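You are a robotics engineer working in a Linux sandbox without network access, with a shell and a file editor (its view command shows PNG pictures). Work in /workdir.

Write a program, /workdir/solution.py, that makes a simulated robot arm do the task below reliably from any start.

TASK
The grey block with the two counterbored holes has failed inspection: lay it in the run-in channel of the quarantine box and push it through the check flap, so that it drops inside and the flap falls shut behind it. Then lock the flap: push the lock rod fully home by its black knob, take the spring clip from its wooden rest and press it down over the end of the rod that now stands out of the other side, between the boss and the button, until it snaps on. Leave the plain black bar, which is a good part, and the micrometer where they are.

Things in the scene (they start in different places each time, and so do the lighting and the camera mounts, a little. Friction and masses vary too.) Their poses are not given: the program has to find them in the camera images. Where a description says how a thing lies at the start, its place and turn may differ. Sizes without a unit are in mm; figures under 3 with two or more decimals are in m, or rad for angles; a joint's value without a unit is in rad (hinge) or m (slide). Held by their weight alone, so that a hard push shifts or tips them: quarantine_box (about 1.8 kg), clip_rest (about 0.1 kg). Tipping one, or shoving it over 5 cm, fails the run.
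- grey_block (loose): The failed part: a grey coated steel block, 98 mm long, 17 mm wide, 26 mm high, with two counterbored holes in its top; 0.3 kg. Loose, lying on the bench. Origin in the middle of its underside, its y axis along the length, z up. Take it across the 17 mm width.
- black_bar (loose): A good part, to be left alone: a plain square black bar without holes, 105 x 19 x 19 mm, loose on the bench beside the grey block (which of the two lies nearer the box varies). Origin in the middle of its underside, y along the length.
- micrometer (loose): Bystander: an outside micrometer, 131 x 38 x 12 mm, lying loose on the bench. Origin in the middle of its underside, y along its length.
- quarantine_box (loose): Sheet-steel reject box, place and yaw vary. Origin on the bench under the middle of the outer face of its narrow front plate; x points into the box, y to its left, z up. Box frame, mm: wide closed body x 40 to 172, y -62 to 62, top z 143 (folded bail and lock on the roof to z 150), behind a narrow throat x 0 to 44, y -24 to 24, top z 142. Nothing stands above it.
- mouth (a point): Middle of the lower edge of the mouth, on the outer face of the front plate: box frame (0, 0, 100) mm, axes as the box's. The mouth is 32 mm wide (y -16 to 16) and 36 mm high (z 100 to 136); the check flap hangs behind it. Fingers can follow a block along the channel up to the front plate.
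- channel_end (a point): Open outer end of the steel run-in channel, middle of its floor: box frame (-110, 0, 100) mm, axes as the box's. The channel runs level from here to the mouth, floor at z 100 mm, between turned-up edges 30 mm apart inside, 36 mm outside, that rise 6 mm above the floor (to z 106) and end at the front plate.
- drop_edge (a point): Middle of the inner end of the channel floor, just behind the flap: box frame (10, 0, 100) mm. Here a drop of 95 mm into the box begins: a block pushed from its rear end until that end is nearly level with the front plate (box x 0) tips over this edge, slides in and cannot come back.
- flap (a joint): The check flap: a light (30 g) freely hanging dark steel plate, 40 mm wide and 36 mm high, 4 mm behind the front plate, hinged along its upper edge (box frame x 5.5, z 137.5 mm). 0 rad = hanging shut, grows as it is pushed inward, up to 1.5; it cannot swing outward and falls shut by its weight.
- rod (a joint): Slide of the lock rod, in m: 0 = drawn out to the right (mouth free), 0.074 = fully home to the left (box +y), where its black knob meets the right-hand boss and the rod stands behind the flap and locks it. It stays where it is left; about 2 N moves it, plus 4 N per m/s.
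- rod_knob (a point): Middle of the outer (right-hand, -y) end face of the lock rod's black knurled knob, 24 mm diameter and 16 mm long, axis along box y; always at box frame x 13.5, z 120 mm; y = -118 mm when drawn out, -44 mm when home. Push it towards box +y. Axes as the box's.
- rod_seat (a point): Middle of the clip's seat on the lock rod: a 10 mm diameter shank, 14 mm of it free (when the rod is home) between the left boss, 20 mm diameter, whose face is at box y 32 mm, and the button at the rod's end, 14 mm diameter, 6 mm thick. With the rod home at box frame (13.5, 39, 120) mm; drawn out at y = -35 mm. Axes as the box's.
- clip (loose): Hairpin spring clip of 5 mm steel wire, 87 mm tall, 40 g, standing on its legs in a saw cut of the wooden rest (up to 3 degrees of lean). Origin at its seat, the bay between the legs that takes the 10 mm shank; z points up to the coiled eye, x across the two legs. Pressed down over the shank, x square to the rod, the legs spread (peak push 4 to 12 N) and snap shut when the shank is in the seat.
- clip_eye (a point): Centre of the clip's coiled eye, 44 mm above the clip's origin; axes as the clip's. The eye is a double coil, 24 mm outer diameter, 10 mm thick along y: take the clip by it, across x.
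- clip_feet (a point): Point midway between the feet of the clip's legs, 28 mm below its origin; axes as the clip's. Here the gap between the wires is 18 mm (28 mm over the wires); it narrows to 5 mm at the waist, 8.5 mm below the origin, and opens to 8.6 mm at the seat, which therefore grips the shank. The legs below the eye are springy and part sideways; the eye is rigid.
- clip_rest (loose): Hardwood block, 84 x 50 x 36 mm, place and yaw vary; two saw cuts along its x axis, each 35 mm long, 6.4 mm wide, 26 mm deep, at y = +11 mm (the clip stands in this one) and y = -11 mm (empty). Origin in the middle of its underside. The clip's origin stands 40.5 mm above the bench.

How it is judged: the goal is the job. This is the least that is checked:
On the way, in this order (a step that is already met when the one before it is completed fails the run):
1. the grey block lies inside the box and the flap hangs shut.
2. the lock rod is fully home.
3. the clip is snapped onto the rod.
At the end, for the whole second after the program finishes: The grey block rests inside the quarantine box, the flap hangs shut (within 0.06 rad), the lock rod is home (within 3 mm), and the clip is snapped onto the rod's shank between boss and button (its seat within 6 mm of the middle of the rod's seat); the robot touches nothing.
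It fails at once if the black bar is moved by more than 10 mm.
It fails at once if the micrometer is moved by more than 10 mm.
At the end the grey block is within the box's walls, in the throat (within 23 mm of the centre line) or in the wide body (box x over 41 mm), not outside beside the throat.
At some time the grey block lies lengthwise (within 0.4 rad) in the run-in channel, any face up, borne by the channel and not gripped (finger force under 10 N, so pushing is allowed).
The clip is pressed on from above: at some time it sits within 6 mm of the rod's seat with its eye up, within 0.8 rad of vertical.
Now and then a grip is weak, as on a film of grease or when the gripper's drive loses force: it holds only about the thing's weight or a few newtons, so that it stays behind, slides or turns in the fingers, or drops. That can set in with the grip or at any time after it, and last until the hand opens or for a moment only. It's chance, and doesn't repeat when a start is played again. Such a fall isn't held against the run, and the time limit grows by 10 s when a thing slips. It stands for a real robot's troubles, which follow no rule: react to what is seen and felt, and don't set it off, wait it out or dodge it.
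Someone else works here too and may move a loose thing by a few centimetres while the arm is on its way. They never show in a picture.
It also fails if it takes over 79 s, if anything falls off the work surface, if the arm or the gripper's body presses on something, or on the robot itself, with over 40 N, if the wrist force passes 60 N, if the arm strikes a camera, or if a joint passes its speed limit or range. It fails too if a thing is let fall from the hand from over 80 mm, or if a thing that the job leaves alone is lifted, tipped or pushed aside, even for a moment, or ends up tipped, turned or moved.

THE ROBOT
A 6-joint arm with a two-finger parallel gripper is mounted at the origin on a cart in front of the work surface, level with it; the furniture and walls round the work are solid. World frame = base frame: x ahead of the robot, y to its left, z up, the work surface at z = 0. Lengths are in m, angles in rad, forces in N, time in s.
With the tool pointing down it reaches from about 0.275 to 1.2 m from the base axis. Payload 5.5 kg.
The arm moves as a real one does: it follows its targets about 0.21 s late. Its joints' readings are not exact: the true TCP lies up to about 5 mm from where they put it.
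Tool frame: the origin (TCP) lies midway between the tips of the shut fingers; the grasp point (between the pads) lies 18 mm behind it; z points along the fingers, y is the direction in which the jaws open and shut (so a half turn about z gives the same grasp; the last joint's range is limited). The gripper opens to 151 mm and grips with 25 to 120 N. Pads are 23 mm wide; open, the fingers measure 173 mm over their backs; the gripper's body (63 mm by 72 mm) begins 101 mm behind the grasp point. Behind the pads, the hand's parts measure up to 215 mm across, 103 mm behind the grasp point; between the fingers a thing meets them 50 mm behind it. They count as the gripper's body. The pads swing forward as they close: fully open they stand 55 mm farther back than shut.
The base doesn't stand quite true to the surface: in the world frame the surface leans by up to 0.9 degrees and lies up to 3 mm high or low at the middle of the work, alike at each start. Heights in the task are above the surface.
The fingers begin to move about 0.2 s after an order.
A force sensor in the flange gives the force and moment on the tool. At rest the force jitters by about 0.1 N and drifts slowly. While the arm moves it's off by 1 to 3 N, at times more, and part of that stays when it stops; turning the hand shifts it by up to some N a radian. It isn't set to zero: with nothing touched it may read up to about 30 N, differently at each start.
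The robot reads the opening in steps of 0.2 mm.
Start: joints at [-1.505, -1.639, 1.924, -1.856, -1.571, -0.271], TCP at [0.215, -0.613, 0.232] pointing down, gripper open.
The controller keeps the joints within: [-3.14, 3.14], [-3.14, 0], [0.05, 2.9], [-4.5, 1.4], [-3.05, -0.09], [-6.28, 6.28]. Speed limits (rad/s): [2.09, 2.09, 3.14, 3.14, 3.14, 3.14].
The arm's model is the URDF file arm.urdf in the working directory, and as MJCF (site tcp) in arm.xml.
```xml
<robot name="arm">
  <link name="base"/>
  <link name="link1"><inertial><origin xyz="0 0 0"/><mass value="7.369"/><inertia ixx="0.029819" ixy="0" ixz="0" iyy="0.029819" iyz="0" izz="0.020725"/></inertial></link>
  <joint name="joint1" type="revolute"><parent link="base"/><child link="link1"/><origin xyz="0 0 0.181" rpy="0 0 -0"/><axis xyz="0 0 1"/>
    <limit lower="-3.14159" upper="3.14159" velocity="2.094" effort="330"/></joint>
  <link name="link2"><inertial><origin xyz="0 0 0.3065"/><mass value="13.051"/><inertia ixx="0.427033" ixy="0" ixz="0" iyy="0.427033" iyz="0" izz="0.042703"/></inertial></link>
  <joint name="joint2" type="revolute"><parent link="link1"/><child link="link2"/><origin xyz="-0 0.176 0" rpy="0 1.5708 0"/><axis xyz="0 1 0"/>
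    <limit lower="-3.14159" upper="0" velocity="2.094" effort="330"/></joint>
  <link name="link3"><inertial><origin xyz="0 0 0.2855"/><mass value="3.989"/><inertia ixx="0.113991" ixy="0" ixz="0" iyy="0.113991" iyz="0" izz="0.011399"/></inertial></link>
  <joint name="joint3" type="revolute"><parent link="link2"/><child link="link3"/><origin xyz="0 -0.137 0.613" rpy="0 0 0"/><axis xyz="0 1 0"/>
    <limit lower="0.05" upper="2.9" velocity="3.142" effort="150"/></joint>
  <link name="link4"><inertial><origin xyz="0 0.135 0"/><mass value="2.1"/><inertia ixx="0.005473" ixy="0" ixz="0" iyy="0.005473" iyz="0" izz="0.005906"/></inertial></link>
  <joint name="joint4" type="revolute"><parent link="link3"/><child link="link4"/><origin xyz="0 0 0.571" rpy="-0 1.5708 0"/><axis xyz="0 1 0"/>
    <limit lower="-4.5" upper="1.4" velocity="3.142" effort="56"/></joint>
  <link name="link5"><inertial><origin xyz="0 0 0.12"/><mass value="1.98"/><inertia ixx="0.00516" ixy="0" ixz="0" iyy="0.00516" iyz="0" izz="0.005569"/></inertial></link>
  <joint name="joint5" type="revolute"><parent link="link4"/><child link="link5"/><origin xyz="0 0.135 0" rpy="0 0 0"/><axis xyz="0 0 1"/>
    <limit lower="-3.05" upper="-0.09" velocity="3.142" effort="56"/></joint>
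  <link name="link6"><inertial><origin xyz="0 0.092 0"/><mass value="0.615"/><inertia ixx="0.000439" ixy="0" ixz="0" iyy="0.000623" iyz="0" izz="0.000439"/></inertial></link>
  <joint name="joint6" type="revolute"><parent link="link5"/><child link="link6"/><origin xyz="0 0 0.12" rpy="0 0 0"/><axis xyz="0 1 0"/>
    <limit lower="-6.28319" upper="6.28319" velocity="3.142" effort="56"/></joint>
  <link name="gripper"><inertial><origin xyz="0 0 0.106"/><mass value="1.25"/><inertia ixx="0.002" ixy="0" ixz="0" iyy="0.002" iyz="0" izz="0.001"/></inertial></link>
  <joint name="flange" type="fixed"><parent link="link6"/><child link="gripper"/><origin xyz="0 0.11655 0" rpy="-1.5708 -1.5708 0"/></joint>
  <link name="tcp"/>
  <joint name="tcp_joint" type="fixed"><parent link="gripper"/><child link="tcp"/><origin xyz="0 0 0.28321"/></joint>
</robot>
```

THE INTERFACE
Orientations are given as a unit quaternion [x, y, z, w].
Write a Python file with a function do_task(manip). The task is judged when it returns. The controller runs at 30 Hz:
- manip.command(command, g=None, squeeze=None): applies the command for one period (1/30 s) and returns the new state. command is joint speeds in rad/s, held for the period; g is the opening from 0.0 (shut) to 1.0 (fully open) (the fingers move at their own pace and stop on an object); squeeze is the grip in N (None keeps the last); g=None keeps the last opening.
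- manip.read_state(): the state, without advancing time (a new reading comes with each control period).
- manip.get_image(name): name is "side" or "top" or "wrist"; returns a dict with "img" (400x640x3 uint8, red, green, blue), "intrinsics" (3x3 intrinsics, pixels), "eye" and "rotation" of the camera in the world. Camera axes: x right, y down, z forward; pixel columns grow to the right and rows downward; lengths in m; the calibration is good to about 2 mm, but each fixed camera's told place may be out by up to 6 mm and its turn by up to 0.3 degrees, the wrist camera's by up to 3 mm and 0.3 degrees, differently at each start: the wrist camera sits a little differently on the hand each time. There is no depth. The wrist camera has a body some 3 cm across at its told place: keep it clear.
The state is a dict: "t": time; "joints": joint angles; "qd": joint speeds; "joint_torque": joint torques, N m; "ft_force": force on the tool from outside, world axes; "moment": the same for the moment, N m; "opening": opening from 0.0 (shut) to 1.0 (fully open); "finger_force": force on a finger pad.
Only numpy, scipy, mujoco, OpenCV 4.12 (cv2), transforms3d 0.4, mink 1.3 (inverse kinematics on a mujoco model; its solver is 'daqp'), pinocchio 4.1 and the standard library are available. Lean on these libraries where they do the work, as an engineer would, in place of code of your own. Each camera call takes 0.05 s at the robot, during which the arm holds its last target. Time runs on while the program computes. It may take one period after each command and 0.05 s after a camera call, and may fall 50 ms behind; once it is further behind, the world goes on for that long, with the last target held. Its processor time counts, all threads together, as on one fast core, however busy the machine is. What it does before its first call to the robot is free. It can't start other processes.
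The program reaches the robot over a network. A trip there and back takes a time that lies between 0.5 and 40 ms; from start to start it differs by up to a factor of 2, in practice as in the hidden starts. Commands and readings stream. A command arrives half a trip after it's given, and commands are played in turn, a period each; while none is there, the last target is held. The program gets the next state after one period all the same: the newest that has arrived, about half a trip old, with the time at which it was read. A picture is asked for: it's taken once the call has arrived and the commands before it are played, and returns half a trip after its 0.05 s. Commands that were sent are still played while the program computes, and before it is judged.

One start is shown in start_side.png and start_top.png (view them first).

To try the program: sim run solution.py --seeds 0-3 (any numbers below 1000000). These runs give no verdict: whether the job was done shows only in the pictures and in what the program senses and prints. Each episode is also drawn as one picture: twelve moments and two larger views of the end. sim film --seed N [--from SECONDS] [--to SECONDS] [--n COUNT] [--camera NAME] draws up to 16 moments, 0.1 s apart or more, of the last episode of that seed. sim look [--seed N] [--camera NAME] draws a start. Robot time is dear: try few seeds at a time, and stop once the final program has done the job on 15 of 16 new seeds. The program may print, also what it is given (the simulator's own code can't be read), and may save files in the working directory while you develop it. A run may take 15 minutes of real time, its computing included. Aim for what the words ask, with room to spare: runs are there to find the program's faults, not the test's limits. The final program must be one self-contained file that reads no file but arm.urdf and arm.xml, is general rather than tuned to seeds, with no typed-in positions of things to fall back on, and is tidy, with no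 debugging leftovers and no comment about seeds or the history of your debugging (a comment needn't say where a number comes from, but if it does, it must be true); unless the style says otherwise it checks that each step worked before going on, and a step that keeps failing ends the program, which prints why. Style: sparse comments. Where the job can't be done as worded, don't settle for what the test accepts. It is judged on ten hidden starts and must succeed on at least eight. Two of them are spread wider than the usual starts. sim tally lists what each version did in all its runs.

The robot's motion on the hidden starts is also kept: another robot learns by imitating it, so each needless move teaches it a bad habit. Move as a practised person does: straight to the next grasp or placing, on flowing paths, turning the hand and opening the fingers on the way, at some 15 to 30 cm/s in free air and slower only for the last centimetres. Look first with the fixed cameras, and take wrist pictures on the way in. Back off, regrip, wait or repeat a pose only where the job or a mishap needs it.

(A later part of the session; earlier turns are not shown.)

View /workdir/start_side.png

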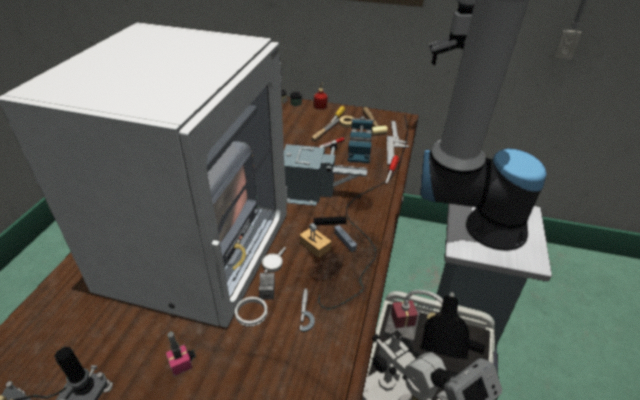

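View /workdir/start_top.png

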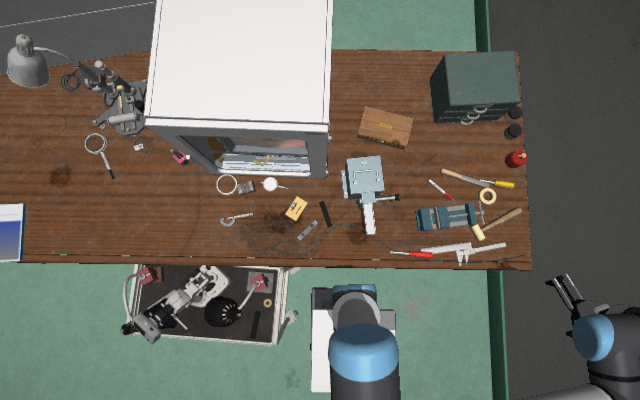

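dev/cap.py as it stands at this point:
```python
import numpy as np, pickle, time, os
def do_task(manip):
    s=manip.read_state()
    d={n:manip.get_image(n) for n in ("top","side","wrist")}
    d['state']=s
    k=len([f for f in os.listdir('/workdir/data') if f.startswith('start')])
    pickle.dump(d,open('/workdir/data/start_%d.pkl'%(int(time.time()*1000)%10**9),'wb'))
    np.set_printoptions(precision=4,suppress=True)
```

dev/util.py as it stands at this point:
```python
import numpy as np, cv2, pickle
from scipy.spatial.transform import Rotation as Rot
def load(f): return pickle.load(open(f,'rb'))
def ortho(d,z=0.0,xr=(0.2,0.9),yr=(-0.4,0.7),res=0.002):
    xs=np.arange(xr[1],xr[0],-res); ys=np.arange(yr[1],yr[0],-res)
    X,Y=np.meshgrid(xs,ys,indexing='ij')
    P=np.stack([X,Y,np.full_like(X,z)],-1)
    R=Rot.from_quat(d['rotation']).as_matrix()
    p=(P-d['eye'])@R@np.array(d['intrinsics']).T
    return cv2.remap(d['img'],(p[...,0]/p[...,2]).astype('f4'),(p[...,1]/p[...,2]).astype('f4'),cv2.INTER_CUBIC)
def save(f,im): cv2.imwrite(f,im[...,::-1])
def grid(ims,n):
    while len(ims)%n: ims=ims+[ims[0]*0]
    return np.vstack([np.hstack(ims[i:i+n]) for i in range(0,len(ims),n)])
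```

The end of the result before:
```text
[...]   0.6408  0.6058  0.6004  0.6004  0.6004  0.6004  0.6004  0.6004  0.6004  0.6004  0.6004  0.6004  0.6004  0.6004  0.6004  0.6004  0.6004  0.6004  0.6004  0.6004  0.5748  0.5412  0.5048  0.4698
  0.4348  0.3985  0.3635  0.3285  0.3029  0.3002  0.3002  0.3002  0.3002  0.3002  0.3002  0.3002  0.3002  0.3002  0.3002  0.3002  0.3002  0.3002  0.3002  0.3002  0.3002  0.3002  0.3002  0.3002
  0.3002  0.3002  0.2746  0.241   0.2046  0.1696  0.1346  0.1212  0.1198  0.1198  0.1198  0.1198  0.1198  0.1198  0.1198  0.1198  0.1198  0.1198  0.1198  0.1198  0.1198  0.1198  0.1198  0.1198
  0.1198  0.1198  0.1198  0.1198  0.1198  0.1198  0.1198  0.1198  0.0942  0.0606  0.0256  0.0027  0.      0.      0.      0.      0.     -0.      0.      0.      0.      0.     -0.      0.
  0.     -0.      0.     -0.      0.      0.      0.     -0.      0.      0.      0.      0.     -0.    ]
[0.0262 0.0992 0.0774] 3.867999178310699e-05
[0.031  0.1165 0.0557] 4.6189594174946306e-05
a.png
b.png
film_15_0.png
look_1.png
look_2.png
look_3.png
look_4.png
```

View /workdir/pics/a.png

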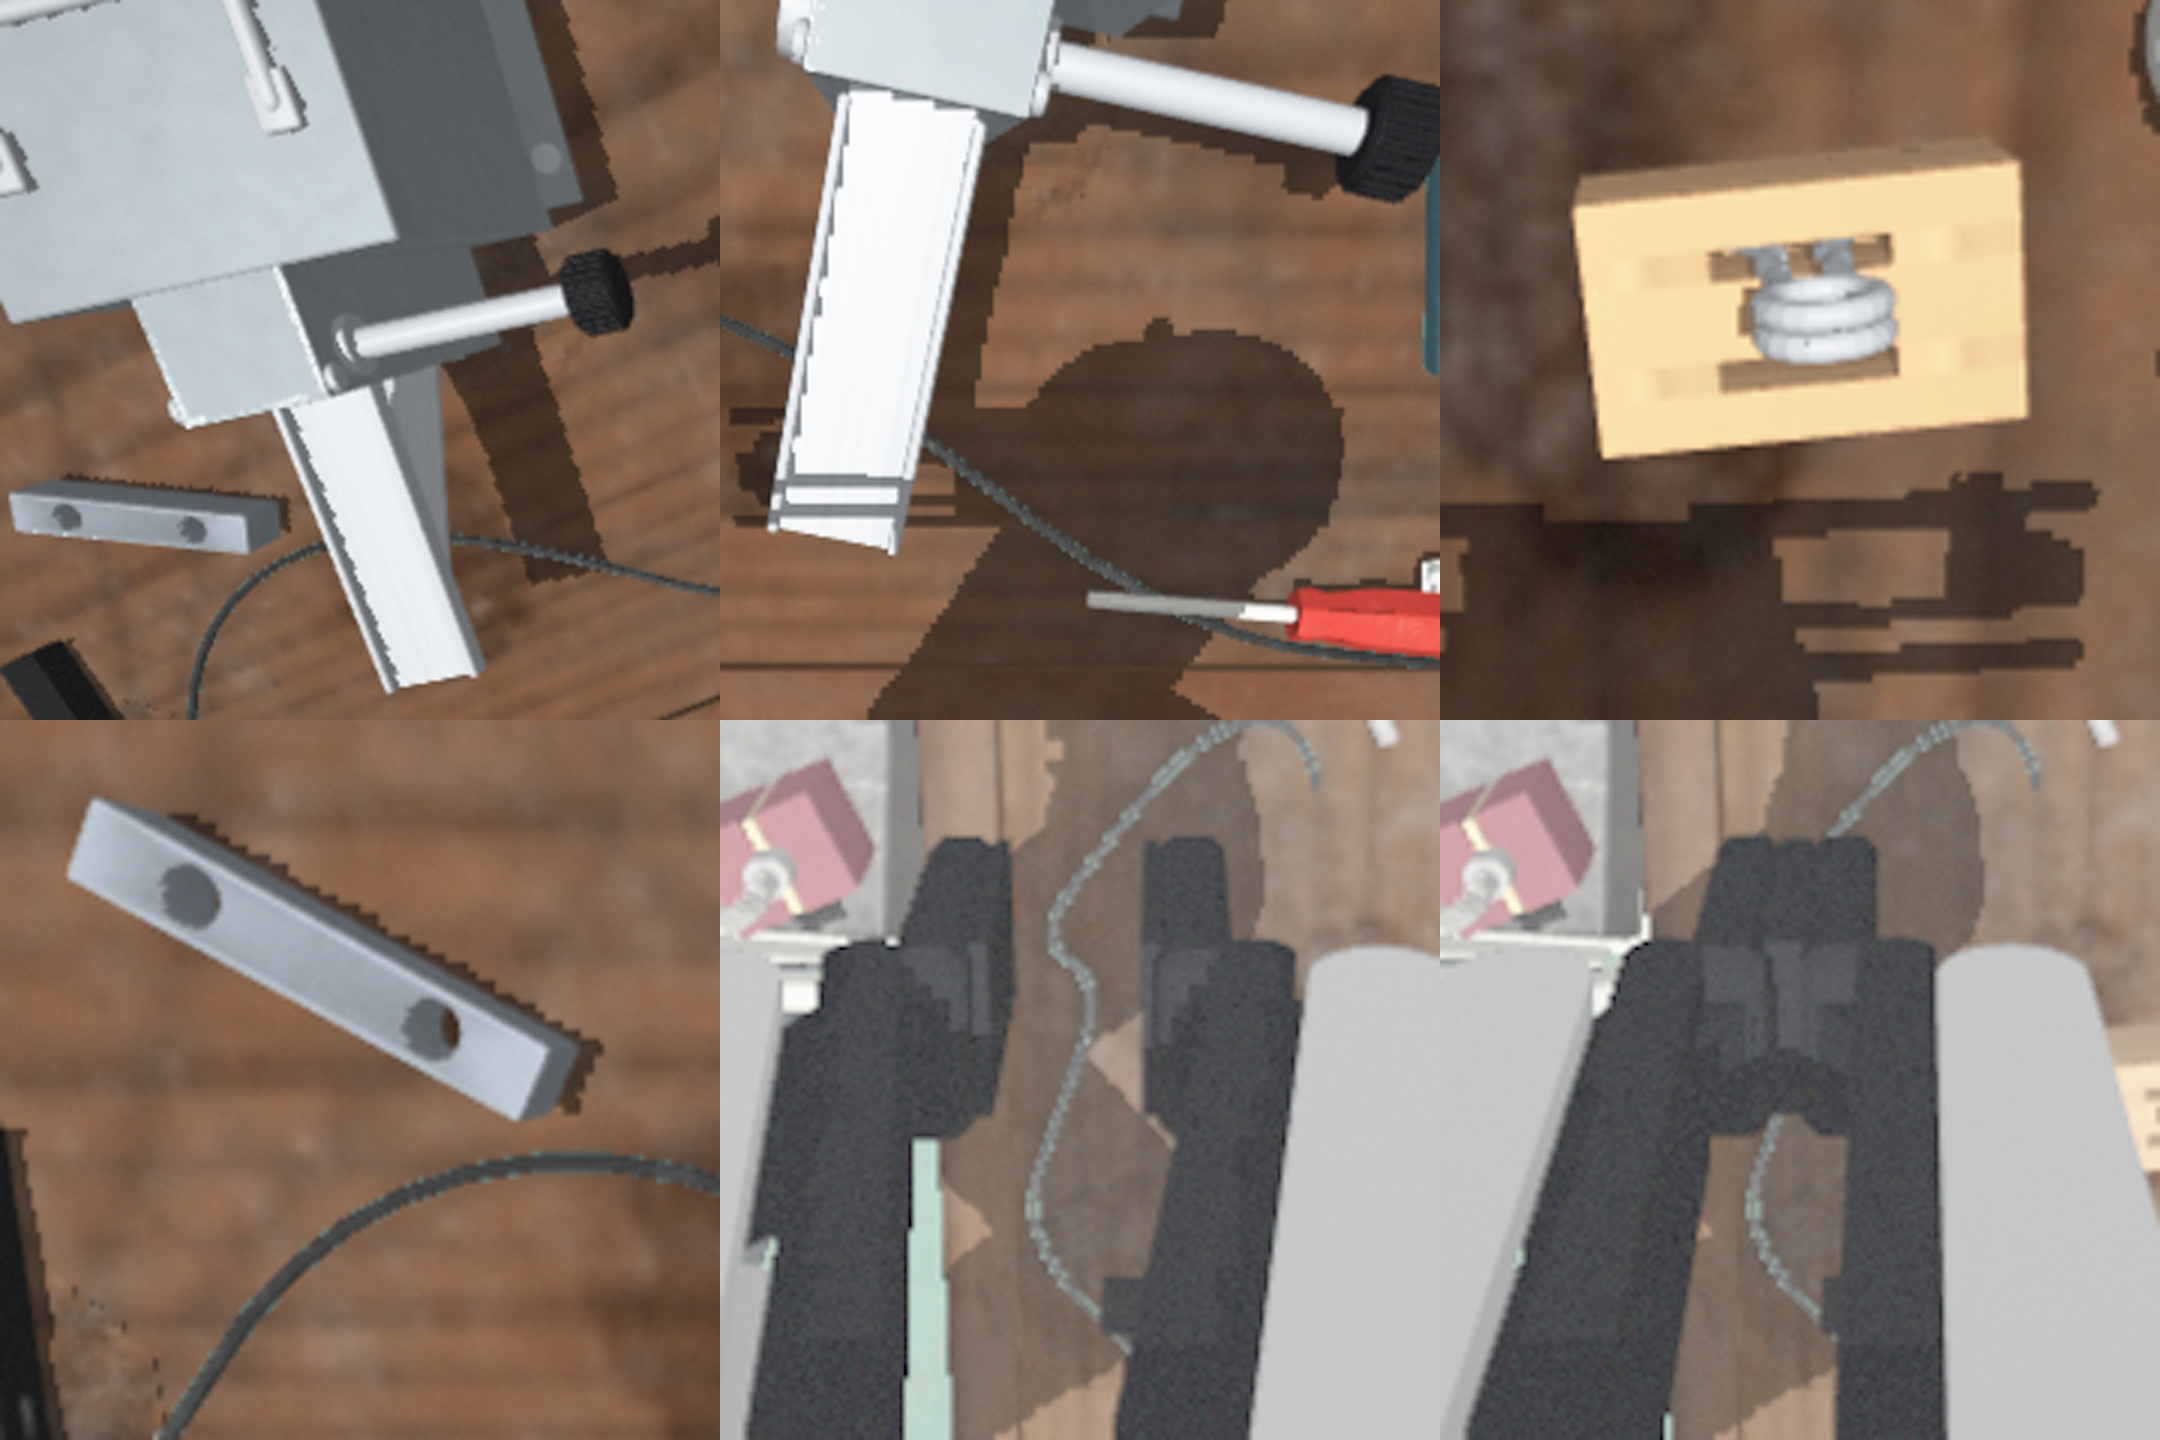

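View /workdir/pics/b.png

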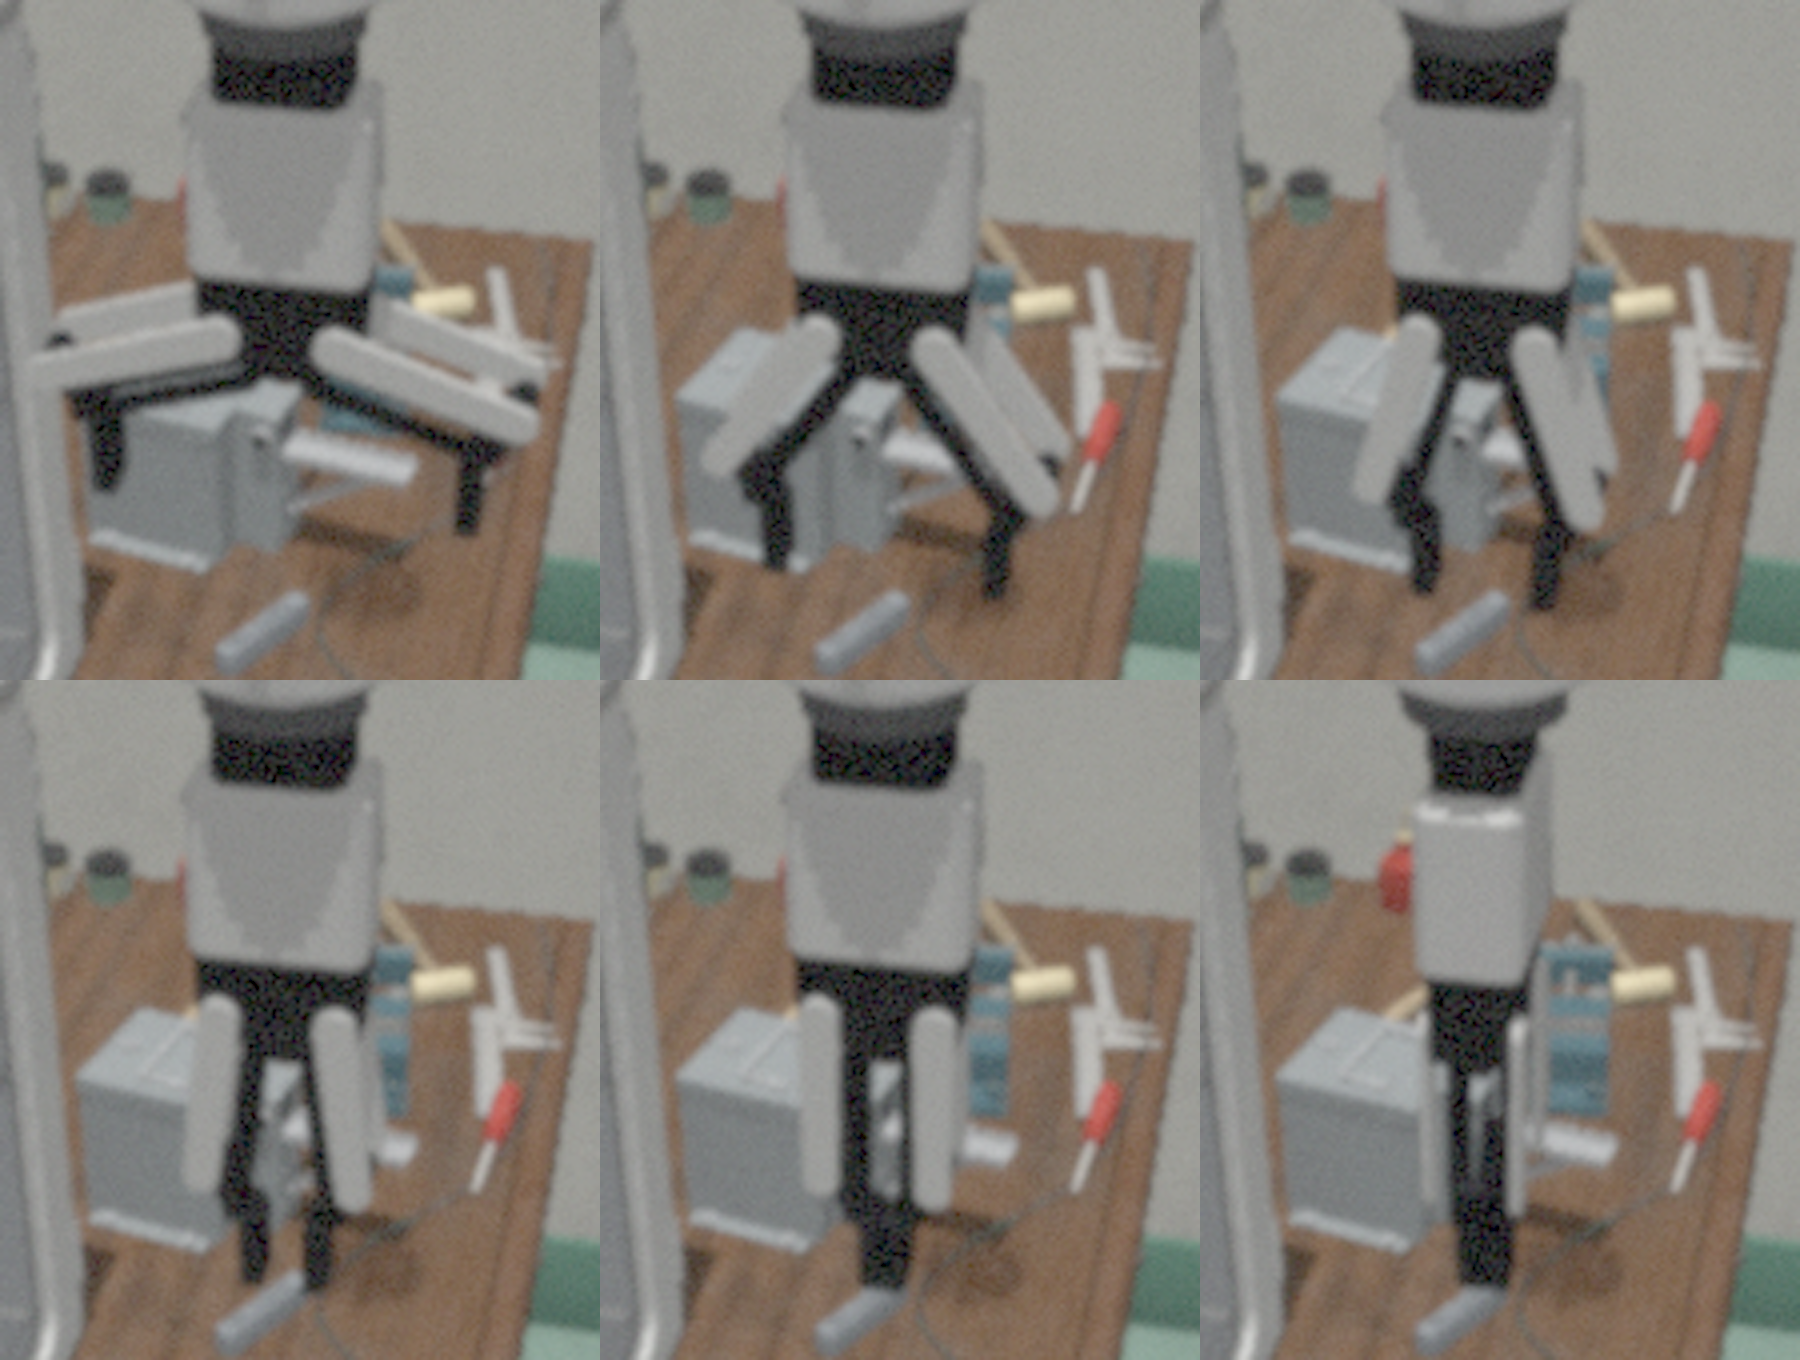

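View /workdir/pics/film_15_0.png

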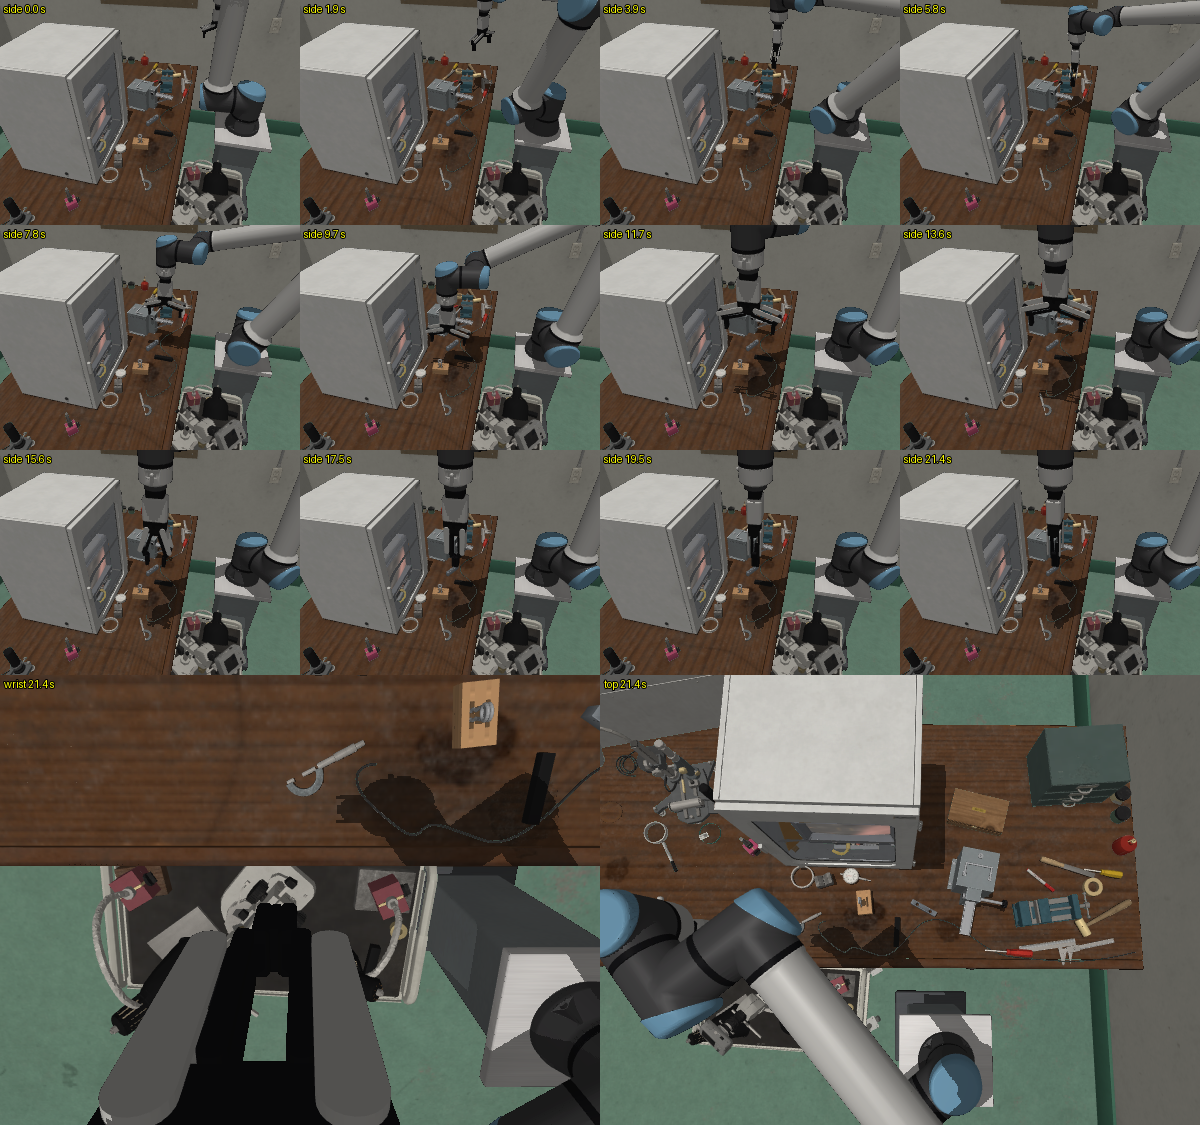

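```bash
cd /workdir; for s in $(seq 12 35); do sim run dev/cap.py --seeds $s >/dev/null; mv data/start_*.pkl data/s$s.pkl; done
cd dev; python3 -c "
from util import *
ims=[ortho(load('../data/s%d.pkl'%i)['top'],xr=(0.28,0.88),yr=(-0.3,0.7),res=0.002) for i in range(12,36)]
save('../pics/a.png',grid(ims,4))
z=lambda im,x,y,w,h,k: cv2.resize(im[y:y+h,x:x+w],None,fx=k,fy=k,interpolation=cv2.INTER_NEAREST)
g=lambda im:(255*(im/255.)**.5).astype('u1')
o=[]
for i in (0,1,11):
  w=load('../data/s%d.pkl'%i)['wrist']['img']; o+=[g(z(w,20,225,250,135,4)),g(z(w,300,225,250,135,4))]
save('../pics/b.png',grid(o,2))
"
```

View /workdir/pics/a.png

View /workdir/pics/b.png

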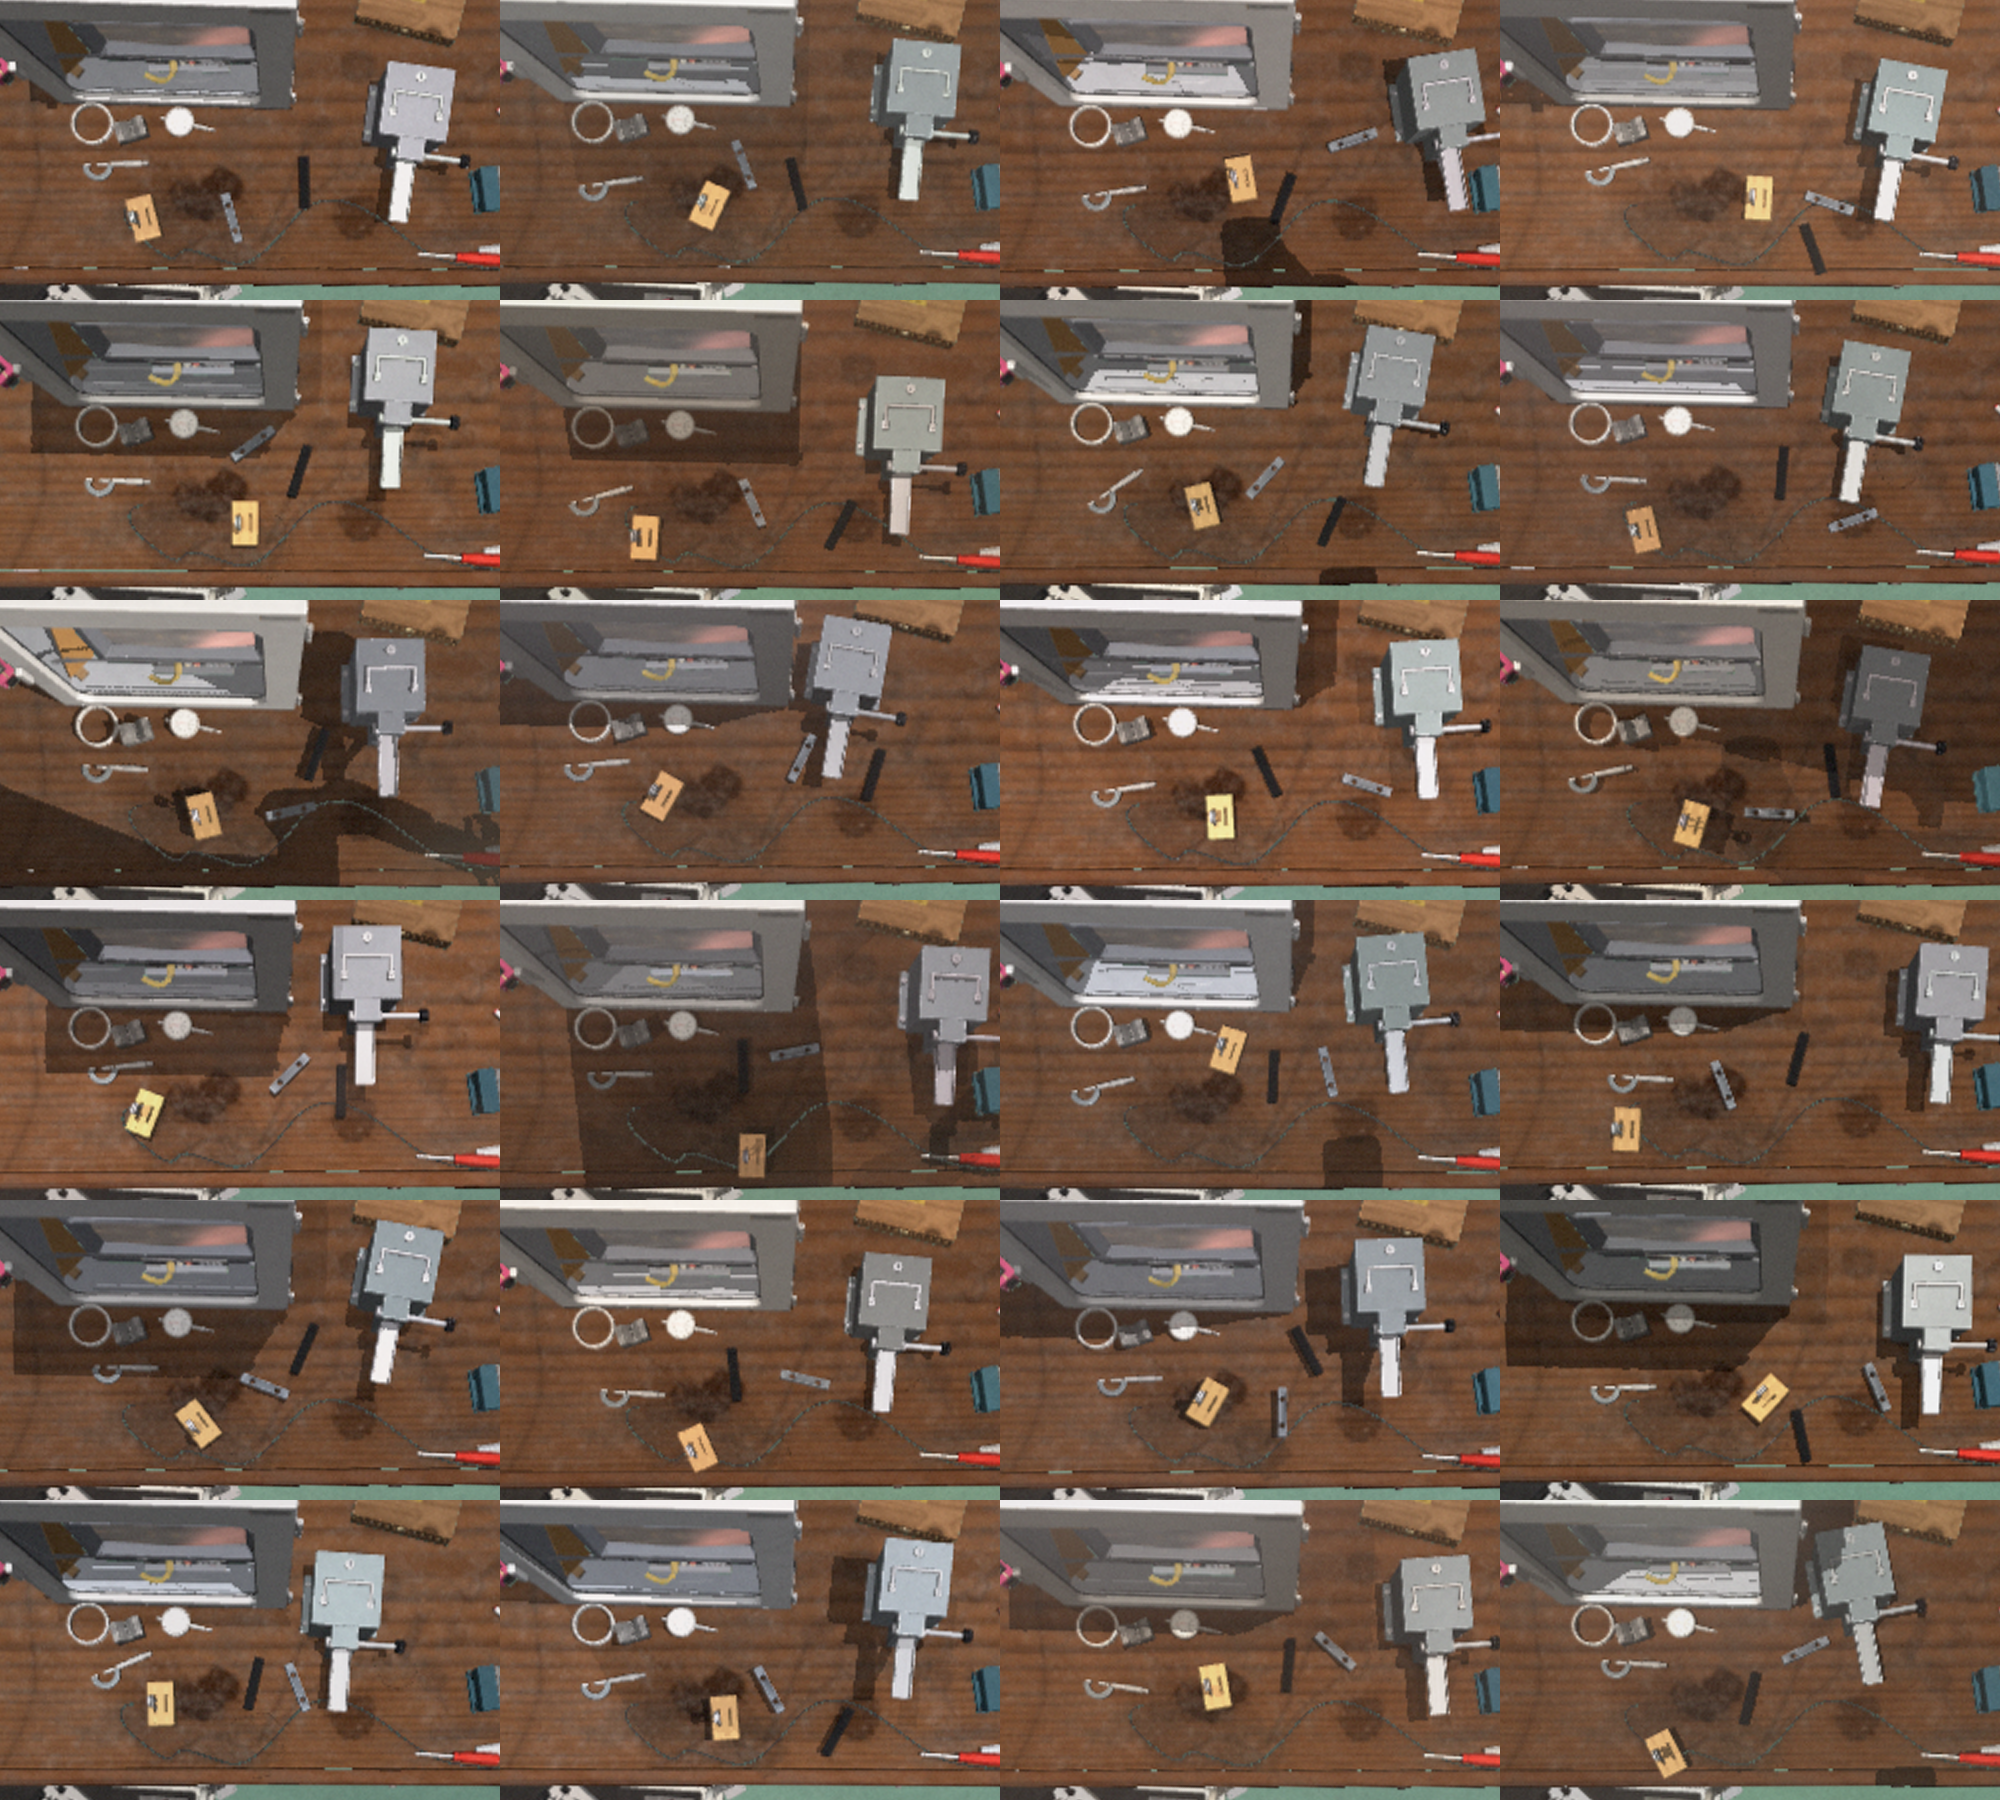

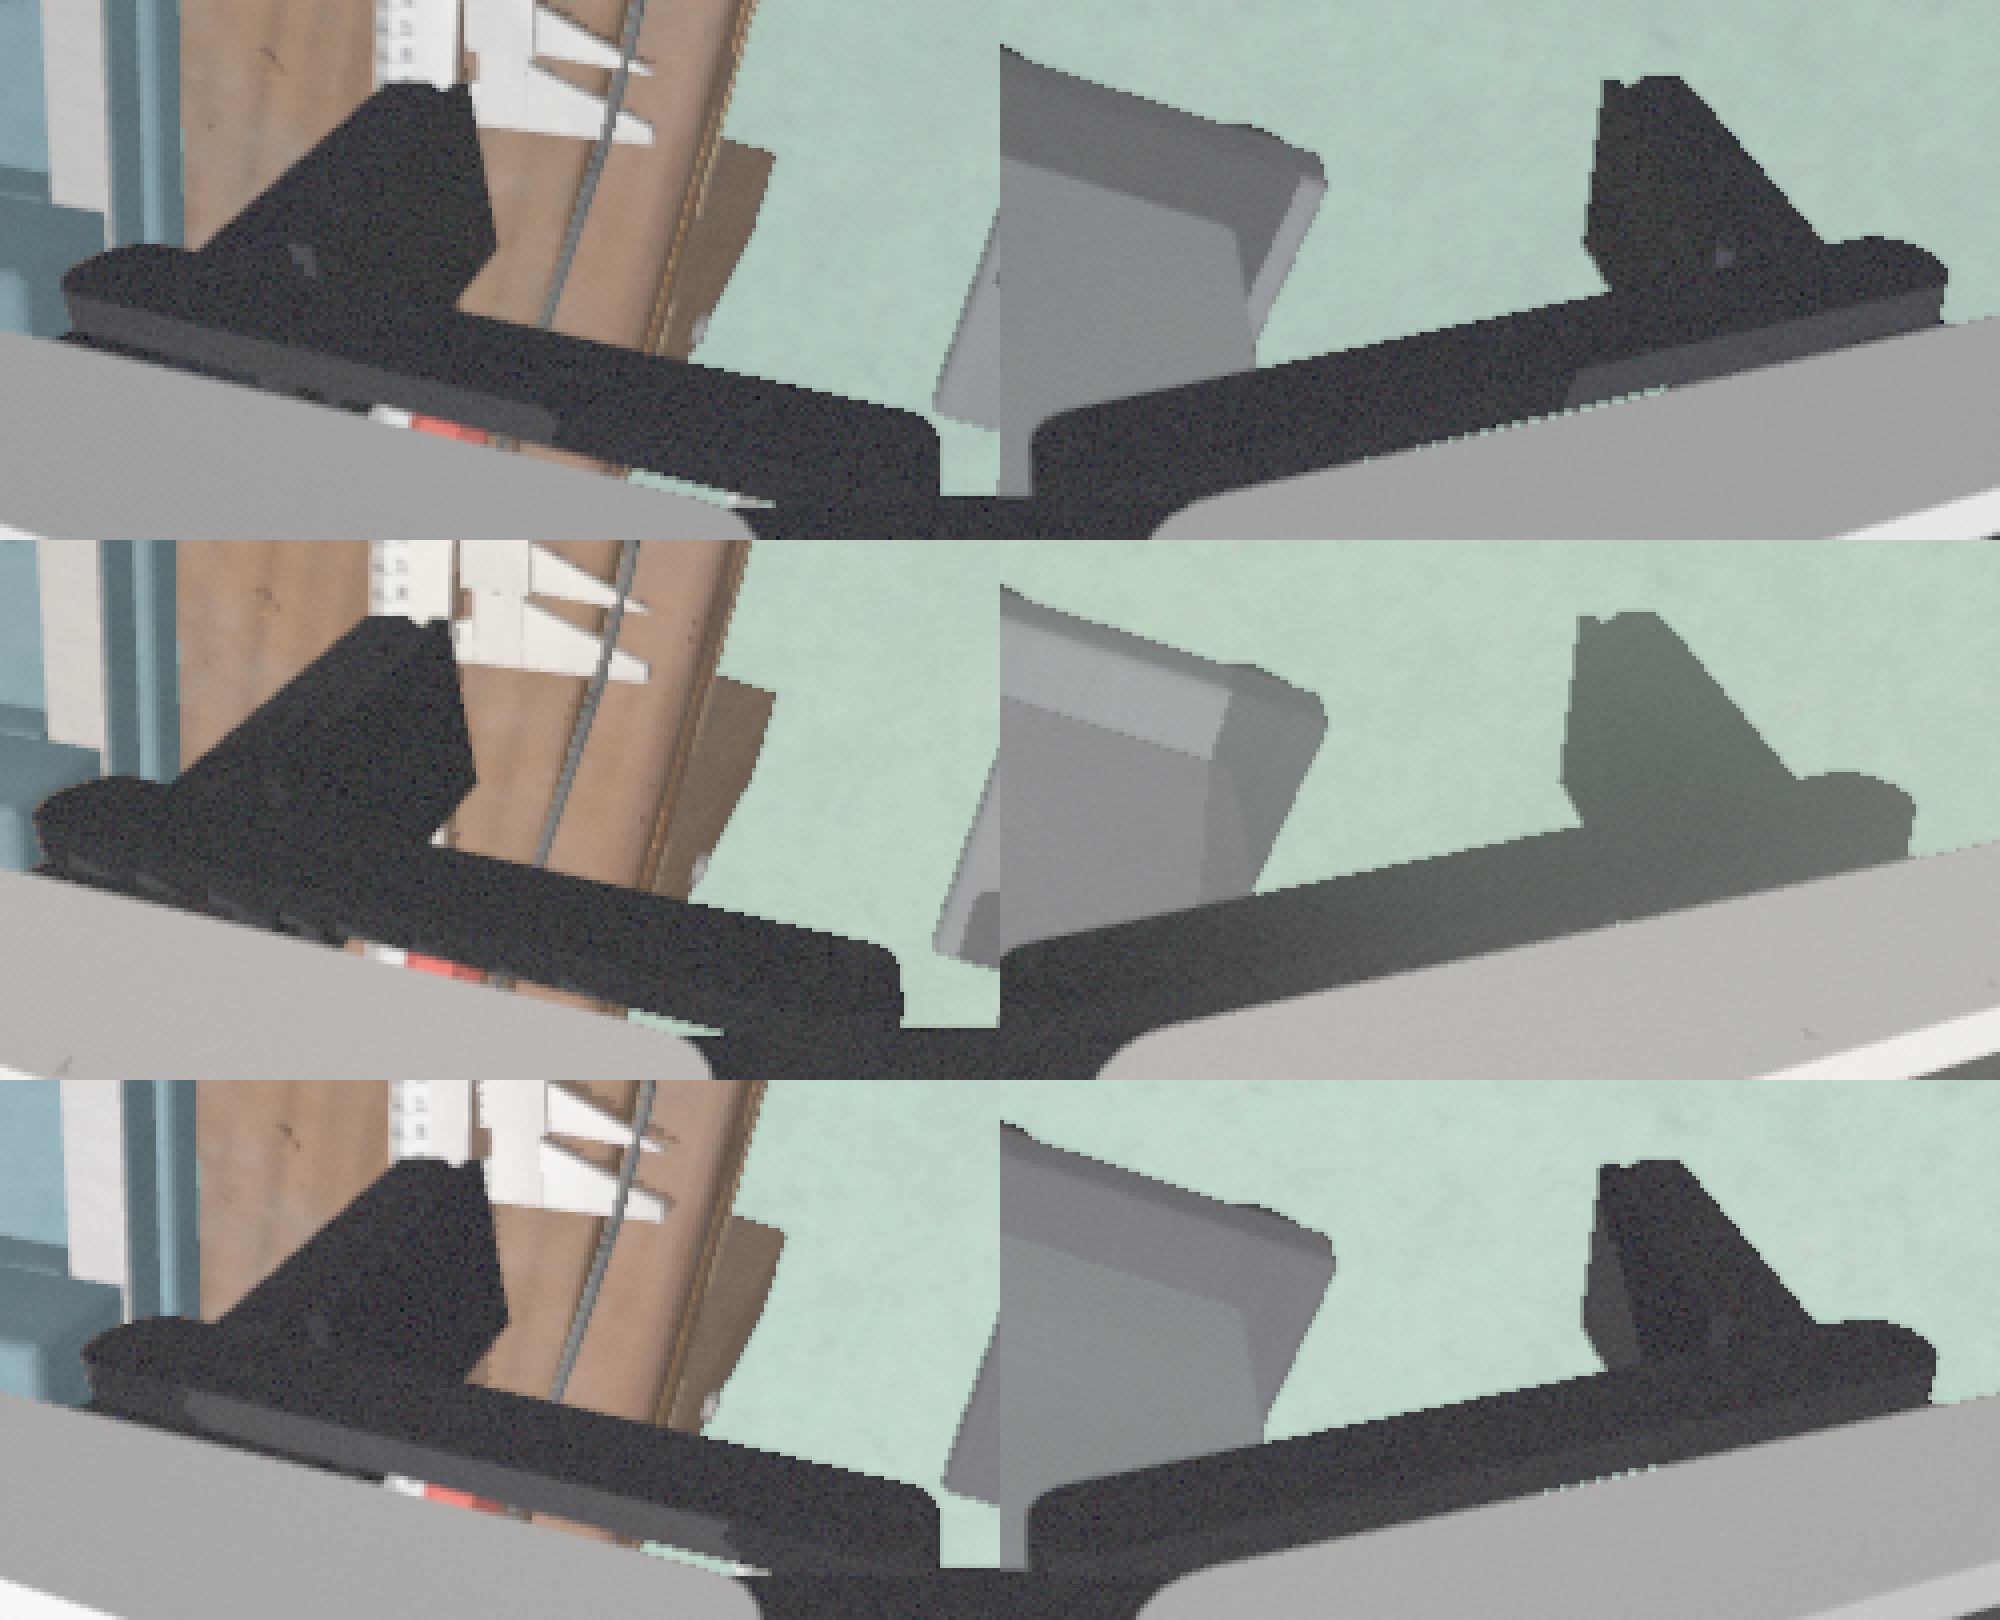

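```bash
cd /workdir/dev; cat > handcal.py <<'E'
from util import *
from scipy.optimize import least_squares
from scipy.ndimage import map_coordinates
np.set_printoptions(precision=2,suppress=True,linewidth=200)
K=np.array(load('../data/s0.pkl')['wrist']['intrinsics'])
E=np.array([ 90.967,13.0,-223.306]);R=np.array([[ 1.04925381e-03,-9.41614106e-01,-3.36692402e-01],[9.99999410e-01,1.08264219e-03,8.85735263e-05],[2.81115317e-04,-3.36692296e-01,9.41614687e-01]])
def pr(P,x=np.zeros(6)):
    p=(np.array(P,float)-E-x[:3])@(Rot.from_rotvec(x[3:]).as_matrix()@R)@K.T; return p[...,:2]/p[...,2:]
def bp(uv,ax,val):
    d=R@np.linalg.solve(K,[*uv,1]); return E+d*(val-E[ax])/d[ax]
if __name__=='__main__':
  ims=np.array([load('../data/s%d.pkl'%i)['wrist']['img'] for i in range(36)])
  med=np.median(ims,0).astype('u1')
  k=3;im=cv2.resize((255*(med[200:]/255.)**.5).astype('u1'),None,fx=k,fy=k)
  for sy in (1,-1):
    for P in [(11.5,75.5,-55),(-11.5,75.5,-55),(11.5,86.5,-55),(11.5,86.5,-85),(-11.5,75.5,-65)]:
      u=pr(np.array(P)*[1,sy,1]);print(P,sy,u);cv2.circle(im,tuple(((u+.5-[0,200])*k).astype(int)),3,(255,0,0),-1)
  save('../pics/a.png',im)
  log,pics=load('../data/explore.pkl'); w=[p for p in pics if p['name']=='wrist']
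  print('closed',pr([(11.5,-11,0),(11.5,11,0),(-11.5,0,0),(11.5,11,-36)]))
  for n,uv,ax,v in [('cover tip L',(200,234),0,22),('cover tip R',(345,232),0,22),('cover L outer',(138,390),0,22),('cover R outer',(402,390),0,22),('knuckle',(325,229),0,13),('knuckleL',(260,229),0,13),('palm',(285,349),0,-12),('open cover',(630,315),0,22)]: print(n,bp(uv,ax,v))
E
python3 handcal.py
```

View /workdir/pics/a.png

```text
(11.5, 75.5, -55) 1 [448.93 239.9 ]
(-11.5, 75.5, -55) 1 [443.7  281.38]
(11.5, 86.5, -55) 1 [471.68 239.92]
(11.5, 86.5, -85) 1 [499.   271.36]
(-11.5, 75.5, -65) 1 [450.05 292.47]
(11.5, 75.5, -55) -1 [136.61 239.56]
(-11.5, 75.5, -55) -1 [143.91 281.06]
(11.5, 86.5, -55) -1 [113.86 239.54]
(11.5, 86.5, -85) -1 [ 76.79 270.91]
(-11.5, 75.5, -65) -1 [134.89 292.13]
closed [[280.91 201.58]
 [316.47 201.62]
 [299.32 235.52]
 [315.91 224.38]]
cover tip L [ 22.   -38.89 -71.55]
cover tip R [ 22.    24.12 -69.27]
cover L outer [  22.    -27.9  -156.27]
cover R outer [  22.     31.61 -156.19]
knuckle [ 13.    15.69 -45.49]
knuckleL [ 13.   -17.16 -45.58]
palm [ -12.     -0.31 -103.37]
open cover [  22.    104.14 -128.51]
```

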